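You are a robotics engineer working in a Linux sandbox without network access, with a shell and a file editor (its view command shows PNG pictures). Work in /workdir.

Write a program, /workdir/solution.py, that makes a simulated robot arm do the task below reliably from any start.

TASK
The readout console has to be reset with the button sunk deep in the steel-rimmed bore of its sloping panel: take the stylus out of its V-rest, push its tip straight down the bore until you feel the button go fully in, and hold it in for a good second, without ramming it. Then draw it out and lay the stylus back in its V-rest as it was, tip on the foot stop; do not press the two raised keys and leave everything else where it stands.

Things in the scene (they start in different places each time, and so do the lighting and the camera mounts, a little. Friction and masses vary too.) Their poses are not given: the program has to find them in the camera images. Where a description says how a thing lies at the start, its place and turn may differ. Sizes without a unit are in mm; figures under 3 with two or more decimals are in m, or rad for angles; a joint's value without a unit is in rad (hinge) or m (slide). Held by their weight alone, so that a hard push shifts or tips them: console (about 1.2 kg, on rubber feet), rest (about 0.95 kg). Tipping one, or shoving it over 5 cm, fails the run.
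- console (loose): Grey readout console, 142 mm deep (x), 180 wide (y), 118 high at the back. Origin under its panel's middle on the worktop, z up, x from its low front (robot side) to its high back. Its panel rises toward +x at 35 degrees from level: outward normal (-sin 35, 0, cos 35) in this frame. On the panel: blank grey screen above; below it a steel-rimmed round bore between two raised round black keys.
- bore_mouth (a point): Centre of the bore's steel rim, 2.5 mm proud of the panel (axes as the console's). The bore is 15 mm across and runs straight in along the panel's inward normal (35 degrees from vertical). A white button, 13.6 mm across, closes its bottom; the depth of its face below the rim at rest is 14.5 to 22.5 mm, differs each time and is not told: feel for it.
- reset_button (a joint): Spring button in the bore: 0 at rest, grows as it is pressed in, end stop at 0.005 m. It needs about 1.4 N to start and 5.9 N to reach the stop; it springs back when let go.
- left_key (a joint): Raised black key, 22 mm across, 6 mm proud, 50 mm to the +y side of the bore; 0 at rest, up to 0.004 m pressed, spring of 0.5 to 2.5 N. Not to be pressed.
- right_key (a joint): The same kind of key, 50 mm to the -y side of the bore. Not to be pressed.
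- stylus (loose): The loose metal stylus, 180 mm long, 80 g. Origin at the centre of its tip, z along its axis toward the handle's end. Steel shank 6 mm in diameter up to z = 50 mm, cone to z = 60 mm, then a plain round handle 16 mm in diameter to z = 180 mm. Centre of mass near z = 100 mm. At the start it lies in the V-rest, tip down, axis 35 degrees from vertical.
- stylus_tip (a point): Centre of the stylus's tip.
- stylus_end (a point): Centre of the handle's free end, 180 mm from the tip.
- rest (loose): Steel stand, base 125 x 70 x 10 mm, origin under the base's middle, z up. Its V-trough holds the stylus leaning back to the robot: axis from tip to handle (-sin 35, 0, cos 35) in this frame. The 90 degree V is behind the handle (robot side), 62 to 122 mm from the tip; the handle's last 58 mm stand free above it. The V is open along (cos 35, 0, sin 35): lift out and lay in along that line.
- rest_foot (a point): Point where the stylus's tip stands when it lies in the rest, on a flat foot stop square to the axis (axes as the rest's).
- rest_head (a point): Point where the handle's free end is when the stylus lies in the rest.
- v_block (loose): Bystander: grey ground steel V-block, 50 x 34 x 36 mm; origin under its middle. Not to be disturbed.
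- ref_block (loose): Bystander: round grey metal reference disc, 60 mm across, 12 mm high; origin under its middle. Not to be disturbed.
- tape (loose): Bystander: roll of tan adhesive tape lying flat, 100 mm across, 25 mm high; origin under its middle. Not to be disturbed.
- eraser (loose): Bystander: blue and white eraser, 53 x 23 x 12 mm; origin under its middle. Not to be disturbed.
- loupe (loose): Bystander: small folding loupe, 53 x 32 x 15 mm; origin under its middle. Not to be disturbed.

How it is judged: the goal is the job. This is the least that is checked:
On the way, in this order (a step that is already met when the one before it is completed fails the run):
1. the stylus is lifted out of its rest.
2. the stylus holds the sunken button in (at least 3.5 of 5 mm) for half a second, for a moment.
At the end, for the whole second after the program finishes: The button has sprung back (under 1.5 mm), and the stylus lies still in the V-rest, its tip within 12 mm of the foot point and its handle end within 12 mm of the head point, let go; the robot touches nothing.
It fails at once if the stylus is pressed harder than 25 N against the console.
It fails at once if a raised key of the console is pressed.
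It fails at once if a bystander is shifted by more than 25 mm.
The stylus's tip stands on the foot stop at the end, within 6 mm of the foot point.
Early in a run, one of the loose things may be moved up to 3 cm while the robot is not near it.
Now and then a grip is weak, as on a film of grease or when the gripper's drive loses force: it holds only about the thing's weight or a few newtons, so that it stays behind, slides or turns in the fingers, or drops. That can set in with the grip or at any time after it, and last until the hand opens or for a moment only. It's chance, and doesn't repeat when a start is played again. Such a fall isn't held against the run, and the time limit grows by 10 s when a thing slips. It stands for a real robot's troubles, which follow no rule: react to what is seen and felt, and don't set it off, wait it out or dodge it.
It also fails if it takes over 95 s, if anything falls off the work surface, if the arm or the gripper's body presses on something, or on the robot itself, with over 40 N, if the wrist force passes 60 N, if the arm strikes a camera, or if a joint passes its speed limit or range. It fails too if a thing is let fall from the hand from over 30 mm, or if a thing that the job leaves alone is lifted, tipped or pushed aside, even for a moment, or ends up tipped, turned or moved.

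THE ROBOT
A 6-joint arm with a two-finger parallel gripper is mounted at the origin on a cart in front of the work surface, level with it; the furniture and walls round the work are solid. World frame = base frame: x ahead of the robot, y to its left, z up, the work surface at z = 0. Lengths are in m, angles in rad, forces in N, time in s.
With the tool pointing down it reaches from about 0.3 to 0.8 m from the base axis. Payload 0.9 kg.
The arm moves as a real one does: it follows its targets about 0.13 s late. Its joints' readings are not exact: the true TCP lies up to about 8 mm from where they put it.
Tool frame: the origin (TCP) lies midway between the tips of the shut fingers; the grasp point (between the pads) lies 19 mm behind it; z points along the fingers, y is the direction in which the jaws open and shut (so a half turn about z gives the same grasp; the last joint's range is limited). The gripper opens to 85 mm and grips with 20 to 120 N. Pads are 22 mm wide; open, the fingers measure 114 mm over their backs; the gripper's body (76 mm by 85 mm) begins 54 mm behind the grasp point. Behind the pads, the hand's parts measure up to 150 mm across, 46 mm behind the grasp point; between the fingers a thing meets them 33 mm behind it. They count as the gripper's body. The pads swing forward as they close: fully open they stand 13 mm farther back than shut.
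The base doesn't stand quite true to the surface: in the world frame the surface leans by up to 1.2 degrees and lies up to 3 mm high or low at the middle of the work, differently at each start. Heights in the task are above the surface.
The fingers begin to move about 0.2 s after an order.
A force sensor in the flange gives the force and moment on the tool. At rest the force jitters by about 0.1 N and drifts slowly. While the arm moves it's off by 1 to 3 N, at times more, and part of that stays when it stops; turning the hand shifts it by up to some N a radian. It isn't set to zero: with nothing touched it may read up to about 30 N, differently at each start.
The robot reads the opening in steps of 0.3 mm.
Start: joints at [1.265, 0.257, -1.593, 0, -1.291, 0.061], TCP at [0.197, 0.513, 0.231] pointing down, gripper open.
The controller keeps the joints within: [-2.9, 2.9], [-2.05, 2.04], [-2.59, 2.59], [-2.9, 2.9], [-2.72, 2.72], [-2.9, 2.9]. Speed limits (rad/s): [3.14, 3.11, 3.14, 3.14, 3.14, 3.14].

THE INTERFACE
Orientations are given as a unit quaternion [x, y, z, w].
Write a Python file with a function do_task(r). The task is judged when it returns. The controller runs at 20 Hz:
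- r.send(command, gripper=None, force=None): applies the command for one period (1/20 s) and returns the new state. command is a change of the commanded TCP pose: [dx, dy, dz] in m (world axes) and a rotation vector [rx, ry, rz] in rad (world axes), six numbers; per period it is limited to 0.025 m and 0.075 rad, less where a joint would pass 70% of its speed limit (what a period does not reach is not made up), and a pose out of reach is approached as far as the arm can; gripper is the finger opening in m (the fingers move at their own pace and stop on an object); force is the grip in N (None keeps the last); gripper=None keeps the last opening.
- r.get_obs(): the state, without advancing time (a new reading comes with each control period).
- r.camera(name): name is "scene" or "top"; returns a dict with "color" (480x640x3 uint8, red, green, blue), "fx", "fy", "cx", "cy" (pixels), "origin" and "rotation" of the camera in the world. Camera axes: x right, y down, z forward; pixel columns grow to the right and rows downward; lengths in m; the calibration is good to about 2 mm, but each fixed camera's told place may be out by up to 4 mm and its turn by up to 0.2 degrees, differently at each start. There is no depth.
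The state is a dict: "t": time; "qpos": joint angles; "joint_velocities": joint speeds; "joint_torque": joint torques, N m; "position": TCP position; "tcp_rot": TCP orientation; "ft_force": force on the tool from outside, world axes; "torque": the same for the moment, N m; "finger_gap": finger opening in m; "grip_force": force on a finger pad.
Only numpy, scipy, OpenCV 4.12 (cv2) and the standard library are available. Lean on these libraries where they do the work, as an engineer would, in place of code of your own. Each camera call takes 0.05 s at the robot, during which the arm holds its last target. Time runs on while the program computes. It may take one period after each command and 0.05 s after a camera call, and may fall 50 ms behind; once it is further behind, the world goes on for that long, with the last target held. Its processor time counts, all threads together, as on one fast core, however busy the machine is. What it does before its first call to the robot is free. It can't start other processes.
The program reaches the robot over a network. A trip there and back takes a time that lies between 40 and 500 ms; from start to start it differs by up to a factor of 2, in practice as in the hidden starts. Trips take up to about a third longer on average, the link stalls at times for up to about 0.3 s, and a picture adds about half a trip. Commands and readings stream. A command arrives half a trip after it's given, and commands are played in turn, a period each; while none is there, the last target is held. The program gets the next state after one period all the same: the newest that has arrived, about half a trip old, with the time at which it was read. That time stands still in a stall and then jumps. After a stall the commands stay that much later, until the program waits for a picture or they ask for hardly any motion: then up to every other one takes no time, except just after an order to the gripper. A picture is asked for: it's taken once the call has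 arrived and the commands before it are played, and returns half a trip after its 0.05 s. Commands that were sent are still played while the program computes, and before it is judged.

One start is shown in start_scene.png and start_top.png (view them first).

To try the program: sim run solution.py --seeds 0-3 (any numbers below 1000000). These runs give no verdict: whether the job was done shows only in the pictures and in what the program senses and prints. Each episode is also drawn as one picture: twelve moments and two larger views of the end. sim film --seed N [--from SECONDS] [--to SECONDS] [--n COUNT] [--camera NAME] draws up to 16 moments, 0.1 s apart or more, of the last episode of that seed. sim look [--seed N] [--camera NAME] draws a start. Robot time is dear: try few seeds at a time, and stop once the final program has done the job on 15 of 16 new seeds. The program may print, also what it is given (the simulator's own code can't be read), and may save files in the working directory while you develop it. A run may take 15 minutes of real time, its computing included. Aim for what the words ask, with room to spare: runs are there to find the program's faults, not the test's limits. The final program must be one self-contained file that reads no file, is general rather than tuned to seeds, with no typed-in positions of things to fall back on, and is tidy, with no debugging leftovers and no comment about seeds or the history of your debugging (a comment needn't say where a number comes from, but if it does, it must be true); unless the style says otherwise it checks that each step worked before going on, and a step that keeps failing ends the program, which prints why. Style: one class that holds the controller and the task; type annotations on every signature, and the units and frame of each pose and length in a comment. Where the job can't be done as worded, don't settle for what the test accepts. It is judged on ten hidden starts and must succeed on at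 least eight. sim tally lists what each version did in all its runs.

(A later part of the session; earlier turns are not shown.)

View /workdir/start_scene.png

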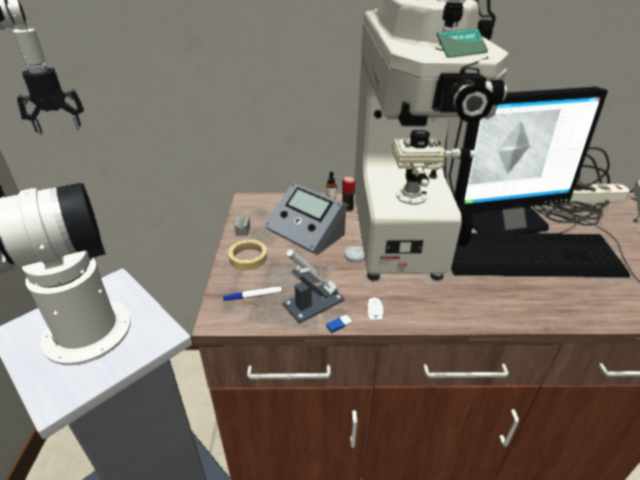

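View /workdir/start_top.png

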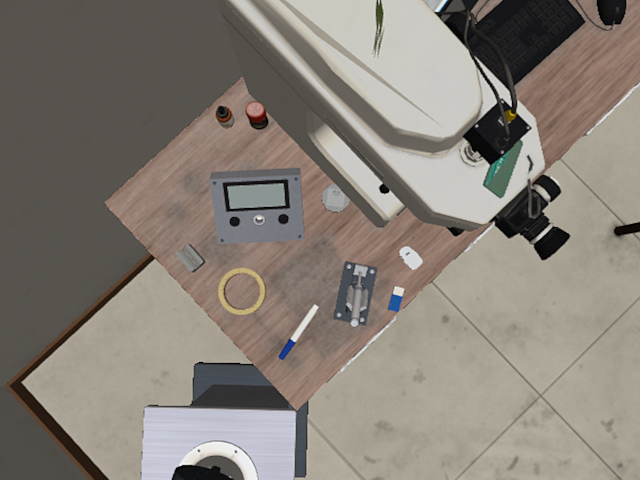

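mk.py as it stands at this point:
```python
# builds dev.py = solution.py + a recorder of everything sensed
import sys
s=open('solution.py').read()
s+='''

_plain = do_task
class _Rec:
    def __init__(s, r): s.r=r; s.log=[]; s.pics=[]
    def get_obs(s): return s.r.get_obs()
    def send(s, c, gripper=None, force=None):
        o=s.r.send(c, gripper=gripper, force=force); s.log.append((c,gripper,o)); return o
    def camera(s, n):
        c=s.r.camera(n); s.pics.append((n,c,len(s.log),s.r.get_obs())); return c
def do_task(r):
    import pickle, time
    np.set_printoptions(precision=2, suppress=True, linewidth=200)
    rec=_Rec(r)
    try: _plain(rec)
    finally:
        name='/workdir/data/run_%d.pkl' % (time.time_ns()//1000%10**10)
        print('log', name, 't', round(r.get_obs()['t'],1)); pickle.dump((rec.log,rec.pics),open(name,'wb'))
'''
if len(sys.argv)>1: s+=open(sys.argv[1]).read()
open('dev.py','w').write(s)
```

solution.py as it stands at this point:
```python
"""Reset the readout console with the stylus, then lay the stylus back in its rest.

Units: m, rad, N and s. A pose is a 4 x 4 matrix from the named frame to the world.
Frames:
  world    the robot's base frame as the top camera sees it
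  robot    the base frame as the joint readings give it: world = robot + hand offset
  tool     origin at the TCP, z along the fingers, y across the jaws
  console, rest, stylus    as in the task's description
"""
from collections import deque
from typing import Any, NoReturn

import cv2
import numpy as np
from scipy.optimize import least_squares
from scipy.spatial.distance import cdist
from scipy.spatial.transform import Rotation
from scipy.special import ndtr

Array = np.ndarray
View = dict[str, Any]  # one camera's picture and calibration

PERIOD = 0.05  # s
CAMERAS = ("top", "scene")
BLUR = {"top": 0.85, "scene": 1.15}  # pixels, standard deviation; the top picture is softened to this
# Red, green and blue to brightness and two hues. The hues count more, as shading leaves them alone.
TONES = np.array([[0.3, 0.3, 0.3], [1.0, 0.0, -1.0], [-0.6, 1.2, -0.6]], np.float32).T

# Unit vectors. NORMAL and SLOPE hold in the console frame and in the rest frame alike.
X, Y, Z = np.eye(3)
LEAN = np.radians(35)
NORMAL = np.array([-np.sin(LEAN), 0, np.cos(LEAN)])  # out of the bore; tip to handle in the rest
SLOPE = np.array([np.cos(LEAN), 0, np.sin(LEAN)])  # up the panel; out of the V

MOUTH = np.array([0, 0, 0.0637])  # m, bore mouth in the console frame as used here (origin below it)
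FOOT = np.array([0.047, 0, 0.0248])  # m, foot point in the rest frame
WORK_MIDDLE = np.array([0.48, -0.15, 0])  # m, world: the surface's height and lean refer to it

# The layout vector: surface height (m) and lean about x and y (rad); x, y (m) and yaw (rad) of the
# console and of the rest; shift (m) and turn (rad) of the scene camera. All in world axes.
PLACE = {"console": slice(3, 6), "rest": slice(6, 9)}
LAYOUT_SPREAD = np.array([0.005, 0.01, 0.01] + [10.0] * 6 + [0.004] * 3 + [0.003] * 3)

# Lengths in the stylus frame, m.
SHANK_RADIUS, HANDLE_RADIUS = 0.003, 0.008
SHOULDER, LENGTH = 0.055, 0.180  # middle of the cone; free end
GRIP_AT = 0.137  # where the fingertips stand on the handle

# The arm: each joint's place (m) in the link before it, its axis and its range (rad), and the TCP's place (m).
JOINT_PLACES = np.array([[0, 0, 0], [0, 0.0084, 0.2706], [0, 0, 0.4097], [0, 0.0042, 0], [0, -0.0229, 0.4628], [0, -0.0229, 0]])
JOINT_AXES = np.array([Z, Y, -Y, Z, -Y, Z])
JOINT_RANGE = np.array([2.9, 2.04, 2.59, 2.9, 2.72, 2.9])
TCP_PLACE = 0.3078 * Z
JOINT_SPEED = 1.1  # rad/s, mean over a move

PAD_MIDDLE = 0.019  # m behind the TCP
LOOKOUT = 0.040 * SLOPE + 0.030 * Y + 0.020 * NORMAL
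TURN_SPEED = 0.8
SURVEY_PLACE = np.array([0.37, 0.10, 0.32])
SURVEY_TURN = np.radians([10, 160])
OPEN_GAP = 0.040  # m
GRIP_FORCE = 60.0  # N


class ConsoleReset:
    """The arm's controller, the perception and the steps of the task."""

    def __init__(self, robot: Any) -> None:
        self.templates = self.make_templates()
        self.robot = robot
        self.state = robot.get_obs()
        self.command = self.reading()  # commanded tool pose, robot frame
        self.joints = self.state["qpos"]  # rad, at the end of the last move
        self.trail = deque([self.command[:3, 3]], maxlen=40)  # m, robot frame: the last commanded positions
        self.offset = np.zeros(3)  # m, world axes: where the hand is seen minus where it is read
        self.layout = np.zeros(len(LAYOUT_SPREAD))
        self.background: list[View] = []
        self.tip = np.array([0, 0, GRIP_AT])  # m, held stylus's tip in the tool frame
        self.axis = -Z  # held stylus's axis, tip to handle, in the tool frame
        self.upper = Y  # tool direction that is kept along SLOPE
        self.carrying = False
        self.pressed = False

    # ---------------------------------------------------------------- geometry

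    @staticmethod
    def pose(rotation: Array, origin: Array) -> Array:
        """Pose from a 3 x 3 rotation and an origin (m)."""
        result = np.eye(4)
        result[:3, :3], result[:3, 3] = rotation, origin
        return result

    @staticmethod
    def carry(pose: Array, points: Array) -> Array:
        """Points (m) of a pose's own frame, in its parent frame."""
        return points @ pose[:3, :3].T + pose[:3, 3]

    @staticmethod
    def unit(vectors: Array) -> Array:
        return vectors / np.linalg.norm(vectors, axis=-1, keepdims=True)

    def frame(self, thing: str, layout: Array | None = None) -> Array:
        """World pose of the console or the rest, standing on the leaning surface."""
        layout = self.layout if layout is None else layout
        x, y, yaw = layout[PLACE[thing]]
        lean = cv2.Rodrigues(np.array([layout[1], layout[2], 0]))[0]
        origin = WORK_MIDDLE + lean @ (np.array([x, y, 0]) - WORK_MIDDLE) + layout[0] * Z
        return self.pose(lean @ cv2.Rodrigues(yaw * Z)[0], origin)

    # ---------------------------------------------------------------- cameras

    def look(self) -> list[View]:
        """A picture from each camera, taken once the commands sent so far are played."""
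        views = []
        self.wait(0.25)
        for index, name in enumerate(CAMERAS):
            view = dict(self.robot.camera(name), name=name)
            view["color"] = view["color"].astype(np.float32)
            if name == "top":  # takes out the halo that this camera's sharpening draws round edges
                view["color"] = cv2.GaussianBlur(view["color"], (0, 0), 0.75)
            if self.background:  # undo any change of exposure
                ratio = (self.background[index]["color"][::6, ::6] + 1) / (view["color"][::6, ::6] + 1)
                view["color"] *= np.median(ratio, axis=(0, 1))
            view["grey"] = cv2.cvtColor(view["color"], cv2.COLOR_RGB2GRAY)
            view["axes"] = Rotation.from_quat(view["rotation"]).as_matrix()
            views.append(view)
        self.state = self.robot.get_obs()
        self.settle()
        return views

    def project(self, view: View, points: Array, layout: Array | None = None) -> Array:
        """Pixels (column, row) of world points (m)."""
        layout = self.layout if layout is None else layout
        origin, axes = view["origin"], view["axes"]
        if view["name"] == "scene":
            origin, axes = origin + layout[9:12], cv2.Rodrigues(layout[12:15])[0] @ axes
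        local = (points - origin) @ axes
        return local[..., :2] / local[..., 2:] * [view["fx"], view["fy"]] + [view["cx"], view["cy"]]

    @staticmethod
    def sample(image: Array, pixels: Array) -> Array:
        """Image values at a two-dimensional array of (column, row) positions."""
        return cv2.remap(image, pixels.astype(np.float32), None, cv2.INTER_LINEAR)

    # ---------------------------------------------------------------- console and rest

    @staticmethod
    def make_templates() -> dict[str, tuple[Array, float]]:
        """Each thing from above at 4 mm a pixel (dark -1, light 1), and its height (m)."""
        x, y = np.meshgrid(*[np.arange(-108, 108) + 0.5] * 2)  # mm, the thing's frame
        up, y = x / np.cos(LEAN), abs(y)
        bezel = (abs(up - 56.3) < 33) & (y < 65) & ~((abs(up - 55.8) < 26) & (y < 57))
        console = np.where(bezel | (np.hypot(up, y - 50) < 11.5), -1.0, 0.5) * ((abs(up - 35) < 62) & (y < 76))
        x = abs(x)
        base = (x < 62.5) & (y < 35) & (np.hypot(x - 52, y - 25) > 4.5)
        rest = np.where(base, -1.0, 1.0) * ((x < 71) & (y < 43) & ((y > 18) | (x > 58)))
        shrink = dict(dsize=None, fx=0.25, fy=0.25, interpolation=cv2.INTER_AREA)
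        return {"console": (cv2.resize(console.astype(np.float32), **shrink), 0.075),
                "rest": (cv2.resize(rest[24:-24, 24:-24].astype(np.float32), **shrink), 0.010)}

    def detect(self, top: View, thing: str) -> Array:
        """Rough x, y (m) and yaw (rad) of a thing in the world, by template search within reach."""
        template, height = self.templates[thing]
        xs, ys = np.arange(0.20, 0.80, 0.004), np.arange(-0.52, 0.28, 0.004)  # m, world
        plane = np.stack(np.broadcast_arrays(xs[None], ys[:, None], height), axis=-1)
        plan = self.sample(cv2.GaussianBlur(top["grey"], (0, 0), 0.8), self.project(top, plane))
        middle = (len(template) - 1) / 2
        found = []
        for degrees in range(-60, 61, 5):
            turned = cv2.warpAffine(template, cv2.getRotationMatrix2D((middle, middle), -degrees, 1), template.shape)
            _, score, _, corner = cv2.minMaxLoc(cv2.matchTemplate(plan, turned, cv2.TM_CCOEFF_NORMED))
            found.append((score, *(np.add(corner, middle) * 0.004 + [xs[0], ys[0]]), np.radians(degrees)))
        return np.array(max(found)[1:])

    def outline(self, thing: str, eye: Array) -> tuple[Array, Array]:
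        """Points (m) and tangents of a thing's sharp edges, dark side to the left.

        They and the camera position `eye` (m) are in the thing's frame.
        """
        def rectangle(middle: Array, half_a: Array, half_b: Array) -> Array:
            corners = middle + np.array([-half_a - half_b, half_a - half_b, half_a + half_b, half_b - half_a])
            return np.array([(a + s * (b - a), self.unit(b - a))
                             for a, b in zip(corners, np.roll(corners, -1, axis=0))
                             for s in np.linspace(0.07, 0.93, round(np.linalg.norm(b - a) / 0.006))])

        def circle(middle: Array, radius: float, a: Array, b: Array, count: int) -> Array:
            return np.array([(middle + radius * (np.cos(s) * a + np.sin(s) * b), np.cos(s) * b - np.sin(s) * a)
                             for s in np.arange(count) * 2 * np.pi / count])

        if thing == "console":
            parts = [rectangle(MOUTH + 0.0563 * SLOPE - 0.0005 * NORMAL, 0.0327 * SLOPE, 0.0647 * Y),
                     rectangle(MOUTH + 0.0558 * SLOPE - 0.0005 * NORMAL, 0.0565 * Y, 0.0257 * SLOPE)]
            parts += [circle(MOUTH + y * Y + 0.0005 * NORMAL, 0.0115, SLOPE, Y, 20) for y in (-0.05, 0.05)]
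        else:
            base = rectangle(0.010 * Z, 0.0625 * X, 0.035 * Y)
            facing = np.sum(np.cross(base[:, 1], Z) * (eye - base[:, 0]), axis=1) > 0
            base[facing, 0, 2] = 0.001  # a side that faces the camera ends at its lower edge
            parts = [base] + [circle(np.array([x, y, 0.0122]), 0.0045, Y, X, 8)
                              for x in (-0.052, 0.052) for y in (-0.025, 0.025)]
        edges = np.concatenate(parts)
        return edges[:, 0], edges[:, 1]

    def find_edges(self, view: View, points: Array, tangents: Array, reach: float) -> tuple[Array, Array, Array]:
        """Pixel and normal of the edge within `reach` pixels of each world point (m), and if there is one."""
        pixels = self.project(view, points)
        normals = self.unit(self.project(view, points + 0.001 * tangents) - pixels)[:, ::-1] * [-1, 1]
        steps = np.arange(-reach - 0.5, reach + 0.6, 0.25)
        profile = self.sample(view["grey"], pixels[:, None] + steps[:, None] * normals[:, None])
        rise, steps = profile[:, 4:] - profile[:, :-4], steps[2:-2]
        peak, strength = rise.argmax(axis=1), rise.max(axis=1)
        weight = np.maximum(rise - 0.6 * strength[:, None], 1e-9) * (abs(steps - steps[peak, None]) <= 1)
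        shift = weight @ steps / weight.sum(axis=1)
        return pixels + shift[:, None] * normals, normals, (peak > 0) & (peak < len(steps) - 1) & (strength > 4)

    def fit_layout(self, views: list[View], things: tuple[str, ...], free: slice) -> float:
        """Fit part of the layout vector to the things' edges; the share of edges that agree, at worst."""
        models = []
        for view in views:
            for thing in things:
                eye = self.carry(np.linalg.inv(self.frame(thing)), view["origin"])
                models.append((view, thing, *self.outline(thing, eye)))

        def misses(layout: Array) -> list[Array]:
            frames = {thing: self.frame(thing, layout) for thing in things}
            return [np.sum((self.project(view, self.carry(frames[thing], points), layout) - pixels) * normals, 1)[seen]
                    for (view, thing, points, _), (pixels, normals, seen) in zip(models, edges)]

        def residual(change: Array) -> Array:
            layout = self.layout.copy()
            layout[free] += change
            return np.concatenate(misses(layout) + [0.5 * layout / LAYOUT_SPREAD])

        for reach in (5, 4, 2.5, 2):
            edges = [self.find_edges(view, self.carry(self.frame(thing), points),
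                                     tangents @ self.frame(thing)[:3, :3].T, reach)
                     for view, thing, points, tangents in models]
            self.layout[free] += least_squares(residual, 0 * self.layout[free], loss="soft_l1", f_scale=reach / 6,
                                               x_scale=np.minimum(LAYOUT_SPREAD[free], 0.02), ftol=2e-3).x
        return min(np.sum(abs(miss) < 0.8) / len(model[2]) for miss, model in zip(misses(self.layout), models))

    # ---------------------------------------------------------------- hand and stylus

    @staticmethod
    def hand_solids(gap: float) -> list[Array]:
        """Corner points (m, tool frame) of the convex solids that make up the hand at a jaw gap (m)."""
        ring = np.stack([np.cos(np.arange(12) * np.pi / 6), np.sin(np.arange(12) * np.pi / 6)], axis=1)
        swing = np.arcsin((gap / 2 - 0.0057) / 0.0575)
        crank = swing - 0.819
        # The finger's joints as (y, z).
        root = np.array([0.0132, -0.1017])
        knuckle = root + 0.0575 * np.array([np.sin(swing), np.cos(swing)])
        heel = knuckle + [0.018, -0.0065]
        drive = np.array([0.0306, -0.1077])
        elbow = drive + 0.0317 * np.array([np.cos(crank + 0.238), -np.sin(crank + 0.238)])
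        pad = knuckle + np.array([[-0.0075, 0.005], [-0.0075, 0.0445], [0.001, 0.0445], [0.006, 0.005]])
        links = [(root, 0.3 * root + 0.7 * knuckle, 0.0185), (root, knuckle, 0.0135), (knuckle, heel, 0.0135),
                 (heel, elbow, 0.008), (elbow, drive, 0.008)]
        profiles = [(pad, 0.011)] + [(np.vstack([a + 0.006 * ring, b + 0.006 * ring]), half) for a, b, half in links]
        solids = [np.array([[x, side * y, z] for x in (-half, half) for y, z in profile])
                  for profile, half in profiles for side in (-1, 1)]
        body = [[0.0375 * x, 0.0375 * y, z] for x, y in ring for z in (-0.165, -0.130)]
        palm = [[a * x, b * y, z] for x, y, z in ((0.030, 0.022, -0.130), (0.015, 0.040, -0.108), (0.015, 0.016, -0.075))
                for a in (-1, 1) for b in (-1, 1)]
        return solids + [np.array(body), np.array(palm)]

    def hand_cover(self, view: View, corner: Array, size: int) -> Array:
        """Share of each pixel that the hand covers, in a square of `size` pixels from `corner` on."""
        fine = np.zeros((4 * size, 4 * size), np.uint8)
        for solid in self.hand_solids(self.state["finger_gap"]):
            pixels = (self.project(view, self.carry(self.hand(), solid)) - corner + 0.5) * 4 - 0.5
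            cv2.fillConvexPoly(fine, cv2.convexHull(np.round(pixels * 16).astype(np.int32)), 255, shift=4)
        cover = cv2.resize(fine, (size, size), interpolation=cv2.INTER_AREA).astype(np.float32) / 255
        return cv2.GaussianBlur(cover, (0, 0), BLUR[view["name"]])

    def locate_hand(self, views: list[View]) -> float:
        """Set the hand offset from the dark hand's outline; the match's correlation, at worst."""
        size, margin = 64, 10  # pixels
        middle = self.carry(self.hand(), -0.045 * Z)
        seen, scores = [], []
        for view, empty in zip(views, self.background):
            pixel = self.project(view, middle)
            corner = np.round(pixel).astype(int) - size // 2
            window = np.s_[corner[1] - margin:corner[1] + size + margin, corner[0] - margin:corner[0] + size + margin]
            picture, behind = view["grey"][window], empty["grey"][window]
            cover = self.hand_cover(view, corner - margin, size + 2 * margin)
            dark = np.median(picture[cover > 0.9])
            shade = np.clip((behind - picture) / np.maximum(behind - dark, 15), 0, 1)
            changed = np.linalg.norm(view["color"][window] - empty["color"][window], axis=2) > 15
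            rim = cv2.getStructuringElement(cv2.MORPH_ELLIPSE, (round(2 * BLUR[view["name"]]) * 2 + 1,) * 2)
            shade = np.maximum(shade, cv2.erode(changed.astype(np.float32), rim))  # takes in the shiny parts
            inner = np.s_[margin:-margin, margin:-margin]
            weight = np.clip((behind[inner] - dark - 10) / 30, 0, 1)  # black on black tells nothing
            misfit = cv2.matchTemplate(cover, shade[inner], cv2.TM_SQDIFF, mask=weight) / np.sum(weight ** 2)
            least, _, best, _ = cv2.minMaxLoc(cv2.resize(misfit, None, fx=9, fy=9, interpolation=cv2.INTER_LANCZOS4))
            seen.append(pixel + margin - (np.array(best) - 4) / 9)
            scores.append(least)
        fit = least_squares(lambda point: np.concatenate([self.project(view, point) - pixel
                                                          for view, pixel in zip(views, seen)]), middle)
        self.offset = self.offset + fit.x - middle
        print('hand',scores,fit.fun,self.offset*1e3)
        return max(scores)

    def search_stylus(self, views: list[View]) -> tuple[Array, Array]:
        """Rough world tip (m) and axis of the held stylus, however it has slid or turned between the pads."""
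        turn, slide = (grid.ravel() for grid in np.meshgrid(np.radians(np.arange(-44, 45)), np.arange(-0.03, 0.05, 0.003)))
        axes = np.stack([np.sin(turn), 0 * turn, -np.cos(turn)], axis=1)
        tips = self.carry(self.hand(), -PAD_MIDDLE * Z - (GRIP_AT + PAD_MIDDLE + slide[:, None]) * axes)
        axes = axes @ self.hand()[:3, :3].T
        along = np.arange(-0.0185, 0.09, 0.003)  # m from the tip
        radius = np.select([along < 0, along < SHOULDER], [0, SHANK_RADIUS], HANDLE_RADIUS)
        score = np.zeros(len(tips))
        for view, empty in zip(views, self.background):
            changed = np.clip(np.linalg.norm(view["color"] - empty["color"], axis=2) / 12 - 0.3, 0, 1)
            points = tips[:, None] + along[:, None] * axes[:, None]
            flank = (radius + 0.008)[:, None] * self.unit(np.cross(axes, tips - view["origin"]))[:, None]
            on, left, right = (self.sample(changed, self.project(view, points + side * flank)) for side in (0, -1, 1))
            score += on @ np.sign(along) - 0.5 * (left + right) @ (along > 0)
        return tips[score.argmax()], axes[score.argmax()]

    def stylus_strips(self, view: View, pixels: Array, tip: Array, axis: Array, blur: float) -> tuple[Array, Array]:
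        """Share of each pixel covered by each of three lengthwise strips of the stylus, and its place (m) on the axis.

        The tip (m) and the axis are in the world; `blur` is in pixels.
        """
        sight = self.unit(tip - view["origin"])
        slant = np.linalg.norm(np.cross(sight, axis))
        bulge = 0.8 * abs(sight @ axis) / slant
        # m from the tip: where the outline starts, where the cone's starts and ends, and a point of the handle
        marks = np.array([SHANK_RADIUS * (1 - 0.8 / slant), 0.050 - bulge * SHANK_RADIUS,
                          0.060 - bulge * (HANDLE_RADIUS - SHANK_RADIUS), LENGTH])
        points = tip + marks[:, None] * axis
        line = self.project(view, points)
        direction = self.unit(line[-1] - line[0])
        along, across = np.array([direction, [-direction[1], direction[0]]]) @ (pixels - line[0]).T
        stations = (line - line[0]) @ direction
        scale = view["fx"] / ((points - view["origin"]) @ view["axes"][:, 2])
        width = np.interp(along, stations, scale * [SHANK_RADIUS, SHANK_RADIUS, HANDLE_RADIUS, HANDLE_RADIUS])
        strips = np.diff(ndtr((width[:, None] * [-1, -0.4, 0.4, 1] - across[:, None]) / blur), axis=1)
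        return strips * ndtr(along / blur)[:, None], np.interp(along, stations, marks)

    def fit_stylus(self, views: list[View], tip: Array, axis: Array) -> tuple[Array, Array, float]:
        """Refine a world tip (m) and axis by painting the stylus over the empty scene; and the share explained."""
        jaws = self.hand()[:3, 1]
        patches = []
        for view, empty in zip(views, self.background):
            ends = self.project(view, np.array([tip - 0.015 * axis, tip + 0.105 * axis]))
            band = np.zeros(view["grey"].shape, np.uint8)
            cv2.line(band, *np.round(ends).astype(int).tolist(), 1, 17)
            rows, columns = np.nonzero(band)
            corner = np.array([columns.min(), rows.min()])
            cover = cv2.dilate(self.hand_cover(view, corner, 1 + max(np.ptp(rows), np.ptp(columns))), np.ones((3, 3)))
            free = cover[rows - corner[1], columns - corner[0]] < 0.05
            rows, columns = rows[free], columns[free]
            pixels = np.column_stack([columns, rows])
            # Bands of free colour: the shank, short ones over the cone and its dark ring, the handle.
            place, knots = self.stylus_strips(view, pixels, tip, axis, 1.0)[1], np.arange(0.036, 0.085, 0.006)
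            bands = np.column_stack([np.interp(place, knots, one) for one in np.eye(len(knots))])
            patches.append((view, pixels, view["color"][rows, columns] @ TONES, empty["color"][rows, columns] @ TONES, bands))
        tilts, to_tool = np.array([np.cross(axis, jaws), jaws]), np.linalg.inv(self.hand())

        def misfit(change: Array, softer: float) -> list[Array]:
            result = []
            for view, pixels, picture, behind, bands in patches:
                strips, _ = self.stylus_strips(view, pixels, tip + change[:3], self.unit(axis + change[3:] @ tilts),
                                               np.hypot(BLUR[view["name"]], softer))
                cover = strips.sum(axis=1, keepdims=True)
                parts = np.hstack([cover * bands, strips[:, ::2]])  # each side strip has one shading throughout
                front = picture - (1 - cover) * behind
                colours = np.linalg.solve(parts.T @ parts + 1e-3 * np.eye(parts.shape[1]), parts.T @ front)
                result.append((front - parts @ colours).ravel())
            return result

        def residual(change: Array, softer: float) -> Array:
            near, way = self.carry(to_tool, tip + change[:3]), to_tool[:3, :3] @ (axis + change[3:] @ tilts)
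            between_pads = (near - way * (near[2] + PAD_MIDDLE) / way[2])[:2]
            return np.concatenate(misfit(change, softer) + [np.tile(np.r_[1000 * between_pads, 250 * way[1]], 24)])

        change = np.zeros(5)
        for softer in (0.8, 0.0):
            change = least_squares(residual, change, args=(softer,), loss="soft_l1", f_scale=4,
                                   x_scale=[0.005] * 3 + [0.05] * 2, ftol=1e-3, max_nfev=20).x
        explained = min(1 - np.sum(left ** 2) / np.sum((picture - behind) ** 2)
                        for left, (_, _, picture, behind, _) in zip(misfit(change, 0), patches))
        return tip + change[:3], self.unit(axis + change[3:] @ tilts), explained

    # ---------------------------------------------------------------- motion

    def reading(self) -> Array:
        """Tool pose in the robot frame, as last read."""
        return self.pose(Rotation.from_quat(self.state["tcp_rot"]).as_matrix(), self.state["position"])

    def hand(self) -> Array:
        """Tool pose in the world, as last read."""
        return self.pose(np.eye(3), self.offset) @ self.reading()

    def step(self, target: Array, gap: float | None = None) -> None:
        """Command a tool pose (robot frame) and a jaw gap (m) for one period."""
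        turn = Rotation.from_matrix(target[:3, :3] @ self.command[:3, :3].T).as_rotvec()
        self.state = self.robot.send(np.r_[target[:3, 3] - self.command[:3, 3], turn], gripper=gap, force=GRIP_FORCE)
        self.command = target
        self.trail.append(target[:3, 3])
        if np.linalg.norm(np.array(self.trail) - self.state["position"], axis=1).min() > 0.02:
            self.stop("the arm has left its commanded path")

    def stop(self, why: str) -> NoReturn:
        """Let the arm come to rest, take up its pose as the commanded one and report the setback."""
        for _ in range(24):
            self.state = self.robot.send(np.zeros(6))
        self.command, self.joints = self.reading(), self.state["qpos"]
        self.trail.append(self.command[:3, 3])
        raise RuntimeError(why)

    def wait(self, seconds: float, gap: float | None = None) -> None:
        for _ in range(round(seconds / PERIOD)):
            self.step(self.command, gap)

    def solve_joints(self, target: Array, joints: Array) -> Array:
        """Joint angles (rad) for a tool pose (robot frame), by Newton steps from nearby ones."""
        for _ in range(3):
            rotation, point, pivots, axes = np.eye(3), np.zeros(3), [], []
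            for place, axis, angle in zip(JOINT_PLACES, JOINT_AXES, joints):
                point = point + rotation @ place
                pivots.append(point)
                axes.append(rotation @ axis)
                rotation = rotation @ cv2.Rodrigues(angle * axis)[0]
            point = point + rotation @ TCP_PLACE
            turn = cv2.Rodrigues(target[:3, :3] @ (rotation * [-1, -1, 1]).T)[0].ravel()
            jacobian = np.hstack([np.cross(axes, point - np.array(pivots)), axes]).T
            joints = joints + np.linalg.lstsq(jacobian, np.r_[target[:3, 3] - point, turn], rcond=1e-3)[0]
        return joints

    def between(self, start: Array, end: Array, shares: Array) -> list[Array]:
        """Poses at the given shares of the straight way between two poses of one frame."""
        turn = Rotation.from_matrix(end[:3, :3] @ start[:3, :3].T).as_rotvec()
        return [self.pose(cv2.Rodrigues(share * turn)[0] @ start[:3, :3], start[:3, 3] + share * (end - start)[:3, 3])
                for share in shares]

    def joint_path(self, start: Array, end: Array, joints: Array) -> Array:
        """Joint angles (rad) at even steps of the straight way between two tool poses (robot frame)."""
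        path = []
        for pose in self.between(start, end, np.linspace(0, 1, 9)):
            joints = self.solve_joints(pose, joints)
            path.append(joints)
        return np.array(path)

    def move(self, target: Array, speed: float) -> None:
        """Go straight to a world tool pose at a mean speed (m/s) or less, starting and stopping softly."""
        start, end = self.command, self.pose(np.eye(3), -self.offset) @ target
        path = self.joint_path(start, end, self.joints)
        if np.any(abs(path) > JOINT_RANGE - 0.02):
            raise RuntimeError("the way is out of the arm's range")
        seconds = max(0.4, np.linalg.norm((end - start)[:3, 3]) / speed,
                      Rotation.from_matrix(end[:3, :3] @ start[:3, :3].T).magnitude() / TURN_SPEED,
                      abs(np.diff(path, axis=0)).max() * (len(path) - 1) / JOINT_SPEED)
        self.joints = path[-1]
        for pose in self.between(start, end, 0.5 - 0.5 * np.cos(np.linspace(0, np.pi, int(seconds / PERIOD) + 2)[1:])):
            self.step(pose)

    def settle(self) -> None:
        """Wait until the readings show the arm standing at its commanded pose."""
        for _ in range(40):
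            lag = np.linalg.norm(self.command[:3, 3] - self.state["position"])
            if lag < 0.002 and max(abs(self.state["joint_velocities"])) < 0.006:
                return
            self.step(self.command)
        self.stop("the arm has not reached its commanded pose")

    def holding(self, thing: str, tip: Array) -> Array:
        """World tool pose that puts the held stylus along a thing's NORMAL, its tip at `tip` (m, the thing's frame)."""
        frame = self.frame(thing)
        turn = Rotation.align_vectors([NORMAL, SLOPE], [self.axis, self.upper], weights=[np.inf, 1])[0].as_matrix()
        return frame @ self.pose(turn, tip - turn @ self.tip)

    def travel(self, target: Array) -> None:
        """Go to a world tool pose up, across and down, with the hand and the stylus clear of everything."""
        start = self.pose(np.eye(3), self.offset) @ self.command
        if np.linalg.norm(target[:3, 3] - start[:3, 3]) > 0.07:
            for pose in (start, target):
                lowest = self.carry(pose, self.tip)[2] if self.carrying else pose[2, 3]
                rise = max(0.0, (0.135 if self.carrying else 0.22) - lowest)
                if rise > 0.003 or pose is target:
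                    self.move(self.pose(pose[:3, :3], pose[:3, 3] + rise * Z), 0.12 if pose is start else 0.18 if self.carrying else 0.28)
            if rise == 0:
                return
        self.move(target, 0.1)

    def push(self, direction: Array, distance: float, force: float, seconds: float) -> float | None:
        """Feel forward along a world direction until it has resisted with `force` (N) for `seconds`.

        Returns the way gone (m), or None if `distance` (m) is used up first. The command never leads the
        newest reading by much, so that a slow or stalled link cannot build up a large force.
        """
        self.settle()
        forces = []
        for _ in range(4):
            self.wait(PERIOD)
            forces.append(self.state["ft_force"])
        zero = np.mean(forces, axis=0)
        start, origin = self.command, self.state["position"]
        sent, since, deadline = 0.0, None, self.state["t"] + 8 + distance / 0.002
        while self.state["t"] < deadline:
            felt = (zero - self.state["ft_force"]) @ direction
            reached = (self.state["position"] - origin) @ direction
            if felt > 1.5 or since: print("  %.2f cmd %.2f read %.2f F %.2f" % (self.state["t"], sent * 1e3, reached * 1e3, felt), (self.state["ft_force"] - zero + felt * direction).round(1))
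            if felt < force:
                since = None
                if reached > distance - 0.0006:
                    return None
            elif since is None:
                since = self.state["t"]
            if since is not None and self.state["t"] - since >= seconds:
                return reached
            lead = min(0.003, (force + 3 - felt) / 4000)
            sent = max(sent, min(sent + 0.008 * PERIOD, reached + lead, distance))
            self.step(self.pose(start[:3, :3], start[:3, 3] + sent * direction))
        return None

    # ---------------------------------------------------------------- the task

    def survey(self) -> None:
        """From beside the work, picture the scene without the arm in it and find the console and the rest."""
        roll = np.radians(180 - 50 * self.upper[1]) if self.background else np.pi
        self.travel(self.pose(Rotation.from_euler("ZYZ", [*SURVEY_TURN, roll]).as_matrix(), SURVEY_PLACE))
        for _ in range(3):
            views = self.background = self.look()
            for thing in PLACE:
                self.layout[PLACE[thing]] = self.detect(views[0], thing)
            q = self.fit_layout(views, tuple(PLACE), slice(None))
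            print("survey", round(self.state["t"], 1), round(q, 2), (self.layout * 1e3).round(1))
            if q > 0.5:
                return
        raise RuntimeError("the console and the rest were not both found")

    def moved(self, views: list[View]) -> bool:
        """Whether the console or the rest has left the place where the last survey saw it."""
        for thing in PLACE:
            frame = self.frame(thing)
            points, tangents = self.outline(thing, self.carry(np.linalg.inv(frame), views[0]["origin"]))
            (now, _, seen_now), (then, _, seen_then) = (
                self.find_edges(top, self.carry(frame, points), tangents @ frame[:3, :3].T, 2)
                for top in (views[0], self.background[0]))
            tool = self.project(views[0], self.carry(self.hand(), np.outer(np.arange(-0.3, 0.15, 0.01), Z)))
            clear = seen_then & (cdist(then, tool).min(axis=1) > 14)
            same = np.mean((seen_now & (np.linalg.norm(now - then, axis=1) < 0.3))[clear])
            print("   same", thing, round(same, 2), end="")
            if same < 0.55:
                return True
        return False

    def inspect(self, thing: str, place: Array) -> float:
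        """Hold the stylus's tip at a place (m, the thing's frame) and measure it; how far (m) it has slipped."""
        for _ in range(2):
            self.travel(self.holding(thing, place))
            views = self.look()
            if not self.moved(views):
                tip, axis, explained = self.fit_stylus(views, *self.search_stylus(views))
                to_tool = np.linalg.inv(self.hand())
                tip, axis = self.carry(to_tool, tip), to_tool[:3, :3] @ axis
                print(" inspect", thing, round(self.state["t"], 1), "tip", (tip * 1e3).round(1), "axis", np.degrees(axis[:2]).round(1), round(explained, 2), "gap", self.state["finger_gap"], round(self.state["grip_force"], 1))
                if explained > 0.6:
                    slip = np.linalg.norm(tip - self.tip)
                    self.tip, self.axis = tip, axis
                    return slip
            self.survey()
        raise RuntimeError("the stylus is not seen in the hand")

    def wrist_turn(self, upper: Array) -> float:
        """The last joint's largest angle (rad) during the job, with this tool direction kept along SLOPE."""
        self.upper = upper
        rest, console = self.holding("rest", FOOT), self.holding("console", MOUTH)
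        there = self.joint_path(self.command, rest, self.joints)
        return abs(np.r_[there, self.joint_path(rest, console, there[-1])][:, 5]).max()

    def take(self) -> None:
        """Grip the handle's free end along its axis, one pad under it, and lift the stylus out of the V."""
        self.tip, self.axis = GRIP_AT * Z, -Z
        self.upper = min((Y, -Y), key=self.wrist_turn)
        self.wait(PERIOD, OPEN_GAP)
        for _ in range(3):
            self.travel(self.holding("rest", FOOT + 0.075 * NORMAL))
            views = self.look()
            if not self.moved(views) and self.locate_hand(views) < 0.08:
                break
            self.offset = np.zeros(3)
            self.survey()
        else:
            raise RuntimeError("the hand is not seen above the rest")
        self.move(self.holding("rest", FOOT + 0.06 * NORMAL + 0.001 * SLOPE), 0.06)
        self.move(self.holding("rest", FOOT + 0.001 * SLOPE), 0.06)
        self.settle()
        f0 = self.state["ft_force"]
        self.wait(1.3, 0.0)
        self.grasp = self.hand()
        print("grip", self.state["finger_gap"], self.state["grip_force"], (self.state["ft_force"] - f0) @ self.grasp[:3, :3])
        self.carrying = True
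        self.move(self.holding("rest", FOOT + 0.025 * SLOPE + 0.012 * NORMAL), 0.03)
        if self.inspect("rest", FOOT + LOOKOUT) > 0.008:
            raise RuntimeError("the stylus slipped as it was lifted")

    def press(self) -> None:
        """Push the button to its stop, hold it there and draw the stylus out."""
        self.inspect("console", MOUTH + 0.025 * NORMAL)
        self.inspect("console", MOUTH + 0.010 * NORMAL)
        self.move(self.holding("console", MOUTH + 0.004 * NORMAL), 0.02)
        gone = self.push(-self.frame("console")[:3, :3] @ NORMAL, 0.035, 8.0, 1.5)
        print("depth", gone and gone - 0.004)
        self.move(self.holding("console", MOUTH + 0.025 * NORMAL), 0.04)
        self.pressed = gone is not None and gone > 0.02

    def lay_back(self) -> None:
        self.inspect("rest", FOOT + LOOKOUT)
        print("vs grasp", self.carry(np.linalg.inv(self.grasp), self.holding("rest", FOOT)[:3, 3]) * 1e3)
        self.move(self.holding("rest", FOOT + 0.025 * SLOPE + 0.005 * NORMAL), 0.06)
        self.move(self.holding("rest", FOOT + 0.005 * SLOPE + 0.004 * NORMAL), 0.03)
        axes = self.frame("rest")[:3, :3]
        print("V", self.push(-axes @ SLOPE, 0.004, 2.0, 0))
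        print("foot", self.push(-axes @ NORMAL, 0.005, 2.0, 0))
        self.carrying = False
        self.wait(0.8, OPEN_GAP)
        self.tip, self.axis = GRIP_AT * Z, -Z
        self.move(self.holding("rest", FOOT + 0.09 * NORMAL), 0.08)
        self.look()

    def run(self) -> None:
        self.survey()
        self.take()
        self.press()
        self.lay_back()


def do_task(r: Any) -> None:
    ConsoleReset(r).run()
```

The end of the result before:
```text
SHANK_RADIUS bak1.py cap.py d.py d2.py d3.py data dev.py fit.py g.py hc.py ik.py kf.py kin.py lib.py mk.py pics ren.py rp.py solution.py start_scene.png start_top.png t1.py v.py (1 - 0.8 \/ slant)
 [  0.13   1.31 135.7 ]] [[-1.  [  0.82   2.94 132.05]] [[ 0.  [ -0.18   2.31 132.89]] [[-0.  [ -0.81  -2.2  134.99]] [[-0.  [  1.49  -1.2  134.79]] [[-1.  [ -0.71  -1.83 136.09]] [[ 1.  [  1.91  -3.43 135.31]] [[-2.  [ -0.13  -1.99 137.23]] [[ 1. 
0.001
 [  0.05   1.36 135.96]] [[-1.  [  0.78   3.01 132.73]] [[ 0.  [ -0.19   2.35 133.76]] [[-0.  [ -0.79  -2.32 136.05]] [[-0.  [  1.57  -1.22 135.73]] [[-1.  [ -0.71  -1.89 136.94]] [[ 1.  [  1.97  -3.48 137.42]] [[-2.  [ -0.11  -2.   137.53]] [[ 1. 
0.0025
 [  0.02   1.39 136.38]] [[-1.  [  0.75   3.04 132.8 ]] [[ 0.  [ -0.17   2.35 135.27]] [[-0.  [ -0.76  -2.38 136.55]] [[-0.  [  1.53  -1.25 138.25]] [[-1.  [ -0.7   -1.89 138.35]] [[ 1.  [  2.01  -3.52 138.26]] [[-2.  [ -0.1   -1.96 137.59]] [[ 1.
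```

```bash
cd /workdir; python3 - <<'E'
s=open('solution.py').read()
s=s.replace("SHANK_RADIUS * (1 - 0.8 / slant)","SHANK_RADIUS / 2")
s=s.replace("from typing import Any, NoReturn","from typing import Any, Callable, NoReturn")
s=s.replace('''            self.stop("the arm has left its commanded path")
''','''            self.stop("the arm has left its commanded path")
        if self.carrying and self.state["finger_gap"] < HANDLE_RADIUS:
            self.carrying, self.lost = False, True
            self.stop("the stylus has dropped out of the hand")
''')
s=s.replace('''        self.pressed = False
''','''        self.lost = False
        self.pressed = False
        self.as_it_was: list[View] = []  # the last survey with the stylus untouched in its rest
''',1)
s=s[:s.index('    def push(self')]
s+='''    def tare(self) -> Array:
        """The force reading (N, world axes) with the arm at rest."""
        self.settle()
        forces = []
        for _ in range(4):
            self.wait(PERIOD)
            forces.append(self.state["ft_force"])
        return np.mean(forces, axis=0)

    def push(self, direction: Array, distance: float, zero: Array, force: float, seconds: float,
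             lead: Callable[[float, float], float]) -> tuple[bool, float, Array]:
        """Feel forward along a world direction, at most `distance` (m), until it resists with `force` for `seconds`.

        The command runs ahead of the newest reading by no more than lead(way gone, force felt), so that a
        slow or stalled link cannot build up a large force; beyond that it only creeps.
        Returns whether the force was held, the way gone (m) and the last force across the direction (N, world axes).
        """
        start, origin = self.command, self.state["position"]
        sent, since, clock = 0.0, None, self.state["t"]
        deadline = clock + 4 + distance / 0.002
        while True:
            contact = self.state["ft_force"] - zero
            felt, gone = -contact @ direction, (self.state["position"] - origin) @ direction
            across = contact + felt * direction
            fresh, clock = self.state["t"] > clock, self.state["t"]
            if felt < force:
                since = None
            elif since is None:
                since = clock
            if felt > 3:  # nothing that is pushed here gives way for longer than this, except a weak grip
                distance = min(distance, gone + 0.007)
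            held = since is not None and clock - since >= seconds
            spent = since is None and (gone > distance - 0.0007 or clock > deadline)
            if held or spent or np.linalg.norm(across) > 8:
                print("  push t %.1f held %s gone %.1f sent %.1f felt %.1f" % (clock, held, gone * 1e3, sent * 1e3, felt), across)
                return held, gone, across
            creep = CREEP * PERIOD * fresh
            if felt < force:
                sent = min(distance, sent + np.clip(gone + lead(gone, felt) - sent, creep, 0.010 * PERIOD))
            elif felt > force + 4.5:
                sent -= creep
            self.step(self.pose(start[:3, :3], start[:3, 3] + sent * direction))

    # ---------------------------------------------------------------- the task

    def survey(self) -> None:
        """From beside the work, picture the scene without the arm in it and find the console and the rest."""
        roll = np.radians(180 - 50 * self.upper[1]) if self.background else np.pi
        self.travel(self.pose(Rotation.from_euler("ZYZ", [*SURVEY_TURN, roll]).as_matrix(), SURVEY_PLACE))
        for _ in range(3):
            self.background = self.look()
            for thing in PLACE:
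                self.layout[PLACE[thing]] = self.detect(self.background[0], thing)
            q = self.fit_layout(self.background, tuple(PLACE), slice(None))
            print("survey", round(self.state["t"], 1), round(q, 2), (self.layout * 1e3).round(0)[:9])
            if q > 0.5:
                if not self.touched:
                    self.as_it_was = self.background
                return
        raise RuntimeError("the console and the rest were not both found")

    def moved(self, views: list[View]) -> bool:
        """Whether the console or the rest has left the place where the last survey saw it."""
        tool = self.project(views[0], self.carry(self.hand(), np.outer(np.arange(-0.3, 0.15, 0.01), Z)))
        for thing in PLACE:
            frame = self.frame(thing)
            points, tangents = self.outline(thing, self.carry(np.linalg.inv(frame), views[0]["origin"]))
            (now, _, seen_now), (then, _, seen_then) = (
                self.find_edges(top, self.carry(frame, points), tangents @ frame[:3, :3].T, 2)
                for top in (views[0], self.background[0]))
            clear = seen_then & (cdist(then, tool).min(axis=1) > 14)
            if np.mean((seen_now & (np.linalg.norm(now - then, axis=1) < 0.5))[clear]) < 0.6:
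                print("moved", thing)
                return True
        return False

    def seated(self, views: list[View]) -> bool:
        """Whether both cameras see the stylus lying in the rest as it was, to about 3 mm."""
        rest, reach = self.frame("rest"), 4  # pixels
        for view, before in zip(views, self.as_it_was):
            line = np.round(self.project(view, self.carry(rest, FOOT + np.outer([0, 0.06, 0.145], NORMAL)))).astype(int)
            mask = np.zeros(view["grey"].shape, np.uint8)
            cv2.line(mask, line[0].tolist(), line[1].tolist(), 1, 2)
            cv2.line(mask, line[1].tolist(), line[2].tolist(), 1, 5)
            x, y, w, h = cv2.boundingRect(mask)
            misfit = cv2.matchTemplate(view["color"][y - reach:y + h + reach, x - reach:x + w + reach],
                                       before["color"][y:y + h, x:x + w], cv2.TM_SQDIFF, mask=mask[y:y + h, x:x + w])
            least, _, best, _ = cv2.minMaxLoc(misfit / (3 * mask.sum()))
            print("  seated", round(least ** 0.5, 1), best, end="")
            if least > 14 ** 2 or np.linalg.norm(np.subtract(best, reach)) > 1.5:
                return False
        return True

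    def inspect(self, thing: str, place: Array) -> float:
        """Hold the stylus's tip at a place (m, the thing's frame) and measure it; how far (m) it has slipped."""
        for again in (False, True):
            if again:
                self.survey()
            self.travel(self.holding(thing, place))
            views = self.look()
            if self.moved(views):
                continue
            tip, axis, explained = self.fit_stylus(views, *self.search_stylus(views))
            to_tool = np.linalg.inv(self.hand())
            tip, axis = self.carry(to_tool, tip), to_tool[:3, :3] @ axis
            print(" inspect", thing, round(self.state["t"], 1), "tip", (tip * 1e3).round(1), "axis", np.degrees(axis[:2]).round(1), round(explained, 2), "gap", round(self.state["finger_gap"], 4), round(self.state["grip_force"], 1))
            if explained > 0.6:
                slip = np.linalg.norm(tip - self.tip)
                self.tip, self.axis = tip, axis
                return slip
        raise RuntimeError("the stylus is not seen in the hand")

    def wrist_turn(self, upper: Array) -> float:
        """The last joint's largest angle (rad) during the job, with this tool direction kept along SLOPE."""
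        self.upper = upper
        rest, console = self.holding("rest", FOOT), self.holding("console", MOUTH)
        there = self.joint_path(self.command, rest, self.joints)
        return abs(np.r_[there, self.joint_path(rest, console, there[-1])][:, 5]).max()

    def grip(self) -> bool:
        """Close the hand round the handle in the rest; whether it bears the button's force against the foot stop."""
        zero = self.tare()
        self.wait(0.5, 0.0)
        for _ in range(40):
            if self.state["grip_force"] > 15 or self.state["finger_gap"] < HANDLE_RADIUS:
                break
            self.wait(PERIOD)
        self.wait(0.2)
        print("grip", round(self.state["t"], 1), self.state["finger_gap"], self.state["grip_force"], (self.state["ft_force"] - zero) @ self.hand()[:3, :3])
        if abs(self.state["finger_gap"] - 2 * HANDLE_RADIUS) > 0.004 or self.state["grip_force"] < 15:
            return False
        return self.push(-self.frame("rest")[:3, :3] @ NORMAL, 0.003, zero, 6.0, 0, lambda gone, felt: 0.0004)[0]

    def take(self) -> None:
        """Grip the handle's free end along its axis, one pad under it, and lift the stylus out of the V."""
        self.tip, self.axis = GRIP_AT * Z, -Z
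        if not self.touched:
            self.upper = min((Y, -Y), key=self.wrist_turn)
        self.wait(PERIOD, OPEN_GAP)
        for attempt in range(4):
            if attempt:
                self.offset = np.zeros(3)
                self.survey()
            self.travel(self.holding("rest", FOOT + 0.075 * NORMAL))
            views = self.look()
            if not self.moved(views) and self.locate_hand(views) < 0.06:
                break
        else:
            raise RuntimeError("the hand is not seen above the rest")
        if not self.seated(views):
            self.lost = True
            raise RuntimeError("the stylus is not in its rest")
        self.touched = True
        for _ in range(3):
            self.move(self.holding("rest", FOOT), 0.05)
            if self.grip():
                break
            print("the grip is weak: gripping again")
            self.wait(0.8, OPEN_GAP)
        else:
            self.move(self.holding("rest", FOOT + 0.075 * NORMAL), 0.08)
            raise RuntimeError("the hand gets no firm grip on the stylus")
        self.carrying = True
        self.move(self.holding("rest", FOOT + 0.025 * SLOPE + 0.012 * NORMAL), 0.035)
        if self.inspect("rest", FOOT + LOOKOUT) > 0.008:
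            raise RuntimeError("the stylus slipped as it was lifted")

    @staticmethod
    def press_lead(gone: float, felt: float) -> float:
        """Lead (m) while pressing: short where the rim could be met, and as the spring nears its stop."""
        if gone < RIM_CLEARANCE + 0.0035:
            return 0.001
        return float(np.clip((4.7 - felt) / BUTTON_RATE, 0.0005, 0.004))

    def press(self) -> None:
        """Push the button to its stop, hold it there and draw the stylus out."""
        self.inspect("console", MOUTH + 0.040 * NORMAL)
        aim = MOUTH.copy()
        for _ in range(3):
            if self.inspect("console", MOUTH + 0.012 * NORMAL) > 0.005:
                raise RuntimeError("the stylus is slipping in the hand")
            self.move(self.holding("console", aim + RIM_CLEARANCE * NORMAL), 0.02)
            axes = self.frame("console")[:3, :3]
            held, gone, across = self.push(-axes @ NORMAL, RIM_CLEARANCE + 0.031, self.tare(), 8.0, 1.3, self.press_lead)
            depth = gone - RIM_CLEARANCE
            self.pressed = held and depth > 0.015
            self.move(self.holding("console", aim + 0.012 * NORMAL), 0.04)
            if self.pressed:
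                print(f"button held at its stop, {depth * 1000:.0f} mm down the bore")
                return
            if depth > 0.015:
                raise RuntimeError("the stylus gave way in the hand before the button was fully in")
            print("the tip met the rim: aiming again")
            if np.linalg.norm(across) > 2:  # the rim's edge pushes the round tip toward the bore
                aim += 0.003 * self.unit(across @ axes)
        raise RuntimeError("the tip does not find the bore")

    def lay_back(self) -> None:
        """Lay the stylus in the V, feel its tip on to the foot stop, let go and draw back."""
        self.inspect("rest", FOOT + LOOKOUT)
        room = self.tip[2] - V_END  # m the tip can go past the foot point before the fingers meet the V
        height = max(0.003, -room)
        self.move(self.holding("rest", FOOT + 0.025 * SLOPE + (height + 0.002) * NORMAL), 0.06)
        self.move(self.holding("rest", FOOT + 0.002 * SLOPE + height * NORMAL), 0.025)
        if height + room > 0.001:
            self.push(-self.frame("rest")[:3, :3] @ NORMAL, min(0.007, height + room), self.tare(), 2.0, 0,
                      lambda gone, felt: 0.001)
        self.carrying = False
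        self.wait(0.8, OPEN_GAP)
        self.tip, self.axis = GRIP_AT * Z, -Z
        self.move(self.holding("rest", FOOT + 0.075 * NORMAL), 0.08)

    def attempt(self) -> None:
        """Go on with the job from wherever it stands; a stylus still in the hand is laid back for a fresh grip."""
        if self.lost:
            self.survey()
            raise SystemExit
        if not self.as_it_was:
            self.survey()
        if self.carrying:
            self.lay_back()
        if not self.pressed:
            self.take()
            self.press()
            self.lay_back()
        if not self.seated(self.look()):
            self.lost = True
            raise RuntimeError("the stylus does not lie in the rest as it was")

    def run(self) -> None:
        for _ in range(ATTEMPTS):
            try:
                self.attempt()
            except RuntimeError as setback:
                print(f"setback at {self.state['t']:.0f} s: {setback}")
            except SystemExit:
                return
            else:
                print("done: the console is reset and the stylus is back in its rest")
                return
        print(f"giving up after {ATTEMPTS} setbacks")


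def do_task(r: Any) -> None:
    ConsoleReset(r).run()
'''
s=s.replace("        self.lost = False\n","        self.touched = False\n        self.lost = False\n",1)
s=s.replace("TURN_SPEED =","CREEP = 0.0004\nRIM_CLEARANCE = 0.003\nBUTTON_RATE = 900.0\nV_END = 0.131\nATTEMPTS = 4\nTURN_SPEED =",1)
s=s.replace("print('hand',scores,fit.fun,self.offset*1e3)","print('hand',np.round(scores,3)*100,self.offset*1e3)")
open('solution.py','w').write(s)
E
python3 mk.py; sim run dev.py --seeds 4-7
```

```text
seed 4: ran (47.55 s, 0.43 s of it while the program computed)
  peaks (forces smoothed over 0.04 s; joint_speed as a share of its limit): {'wrist_N': 14.92, 'joint_speed': 0.47}
  printed:
    survey 3.0 0.77 [   0.   -5.    6.  582.   12. -313.  454. -247. -607.]
    moved console
    survey 9.3 0.77 [   0.   -6.    6.  600.    3. -313.  454. -247. -608.]
    hand [1.1 1.1] [-2.72  2.36  3.89]
      seated 0.3 (4, 4)  seated 1.1 (4, 4)grip 15.8 0.014601999999999999 58.19831281900406 [-0.23 -0.47 -4.48]
      push t 16.3 held True gone 0.1 sent 0.6 felt 6.6 [-0.65 -0.33 -0.23]
     inspect rest 19.0 tip [ -0.8   2.2 135.9] axis [ 0.7 -0.3] 0.97 gap 0.0146 58.3
     inspect console 22.9 tip [  0.9   2.1 134.2] axis [ 0.1 -0.3] 0.92 gap 0.0146 58.3
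     inspect console 25.0 tip [  0.    2.3 134.5] axis [ 0.2 -0.2] 0.93 gap 0.0146 58.3
      push t 33.6 held True gone 24.5 sent 24.2 felt 15.1 [-2.52 -0.67 -1.51]
    button held at its stop, 21 mm down the bore
     inspect rest 38.6 tip [ -0.6   2.5 135.7] axis [ 0.7 -0.5] 0.97 gap 0.0146 58.3
      push t 42.8 held True gone 2.0 sent 2.8 felt 2.4 [ 0.46 -0.03  0.27]
      seated 7.7 (4, 4)  seated 4.9 (5, 4)done: the console is reset and the stylus is back in its rest
    log /workdir/data/run_9101148436.pkl t 46.0
seed 5: ran (61.44 s, 0.54 s of it while the program computed)
  peaks (forces smoothed over 0.04 s; joint_speed as a share of its limit): {'wrist_N': 12.9, 'joint_speed': 0.39}
  printed:
    survey 3.5 0.74 [  -0.   15.   -5.  541.   -9. -144.  398. -296. -642.]
    moved console
    survey 11.9 0.74 [   0.   17.   -5.  515.    3. -145.  398. -296. -643.]
    hand [2.1 1.9] [-0.44 -1.    6.78]
      seated 0.3 (4, 4)  seated 1.1 (4, 4)grip 19.9 0.014601999999999999 58.21055620908737 [ 0.44 -0.31 -3.63]
      push t 21.3 held True gone 0.6 sent 0.9 felt 6.1 [ 1.2  -0.58  0.91]
     inspect rest 24.5 tip [ -1.1   2.3 134.5] axis [0.4 0.1] 0.97 gap 0.0146 58.3
     inspect console 29.3 tip [  1.2   2.7 135.9] axis [ 0.1 -0.1] 0.95 gap 0.0146 58.3
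     inspect console 31.7 tip [  0.5   2.6 136.4] axis [-0. -0.] 0.94 gap 0.0146 58.3
      push t 45.6 held True gone 26.1 sent 26.0 felt 14.5 [-0.78 -0.08 -0.54]
    button held at its stop, 23 mm down the bore
     inspect rest 51.2 tip [  0.2   1.8 135.5] axis [0.3 0. ] 0.97 gap 0.0146 58.4
      push t 56.1 held True gone 2.2 sent 3.1 felt 3.0 [1.94 0.58 0.86]
      seated 3.9 (5, 3)  seated 5.5 (5, 4)done: the console is reset and the stylus is back in its rest
    log /workdir/data/run_9135520108.pkl t 59.9
seed 6: ran (59.16 s, 0.58 s of it while the program computed)
  peaks (forces smoothed over 0.04 s; joint_speed as a share of its limit): {'wrist_N': 14.57, 'joint_speed': 0.3}
  printed:
    survey 3.3 0.72 [   3.    3.    7.  538.  -27.   -7.  485. -256. -384.]
    moved console
    survey 12.5 0.73 [   2.    1.    5.  561.  -29.   -6.  485. -256. -384.]
    hand [1.  1.8] [-1.06 -3.72  5.02]
      seated 0.5 (4, 4)  seated 1.0 (4, 4)grip 20.6 0.014601999999999999 58.177889585494995 [ 0.13  0.98 -2.66]
      push t 22.1 held True gone 0.6 sent 1.0 felt 6.2 [0.43 0.02 0.27]
     inspect rest 25.3 tip [ -0.5  -1.6 136.3] axis [ 0.  -0.3] 0.94 gap 0.0146 58.2
     inspect console 29.5 tip [ -0.4  -2.4 132.7] axis [0.  0.1] 0.95 gap 0.0146 58.3
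     inspect console 32.1 tip [ -1.2  -2.3 135.4] axis [ 0. -0.] 0.95 gap 0.0146 58.3
      push t 42.7 held True gone 22.2 sent 21.9 felt 14.7 [-1.81  0.68 -1.26]
    button held at its stop, 19 mm down the bore
     inspect rest 47.8 tip [ -1.   -2.1 137.6] axis [-0.1  0.1] 0.95 gap 0.0146 58.3
      push t 53.8 held True gone 4.1 sent 4.9 felt 3.8 [-0.72 -0.28 -0.39]
      seated 3.6 (5, 3)  seated 4.2 (5, 4)done: the console is reset and the stylus is back in its rest
    log /workdir/data/run_9132739523.pkl t 57.6
seed 7: ran (51.44 s, 0.53 s of it while the program computed)
  peaks (forces smoothed over 0.04 s; joint_speed as a share of its limit): {'wrist_N': 12.79, 'joint_speed': 0.53}
  printed:
    survey 3.0 0.7 [  -0.   17.  -13.  556.  -43. -230.  424. -290. -225.]
    moved console
    survey 11.0 0.7 [  -0.   17.  -12.  542.  -50. -229.  424. -290. -224.]
    hand [1.5 1.7] [-4.19 -5.75  4.12]
      seated 0.3 (4, 4)  seated 1.2 (4, 4)grip 18.1 0.014601999999999999 58.182270526885986 [-0.17  0.91 -4.74]
      push t 18.7 held True gone 0.0 sent 0.6 felt 6.3 [-0.19  0.39 -0.19]
     inspect rest 21.4 tip [ -0.8  -2.4 135.8] axis [-0.3 -0.2] 0.96 gap 0.0146 58.3
     inspect console 25.2 tip [ -5.8  -2.9 133.3] axis [0.7 0.4] 0.95 gap 0.0146 58.3
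     inspect console 27.4 tip [ -5.2  -2.9 134.5] axis [ 0.5 -0. ] 0.96 gap 0.0146 58.3
      push t 37.2 held True gone 23.7 sent 23.4 felt 13.4 [-1.55 -0.66 -0.99]
    button held at its stop, 21 mm down the bore
     inspect rest 42.4 tip [ -1.1  -2.3 135.2] axis [-0.1 -0.1] 0.96 gap 0.0146 58.3
      push t 46.6 held True gone 1.4 sent 2.4 felt 3.6 [2.67 2.09 1.58]
      seated 8.8 (5, 3)  seated 4.4 (5, 4)done: the console is reset and the stylus is back in its rest
    log /workdir/data/run_9111547833.pkl t 50.0
seed 4 drawn, picture: /workdir/pics/film_26_4.png
seed 5 drawn, picture: /workdir/pics/film_26_5.png
seed 6 drawn, picture: /workdir/pics/film_26_6.png
seed 7 drawn, picture: /workdir/pics/film_26_7.png
4 run
```

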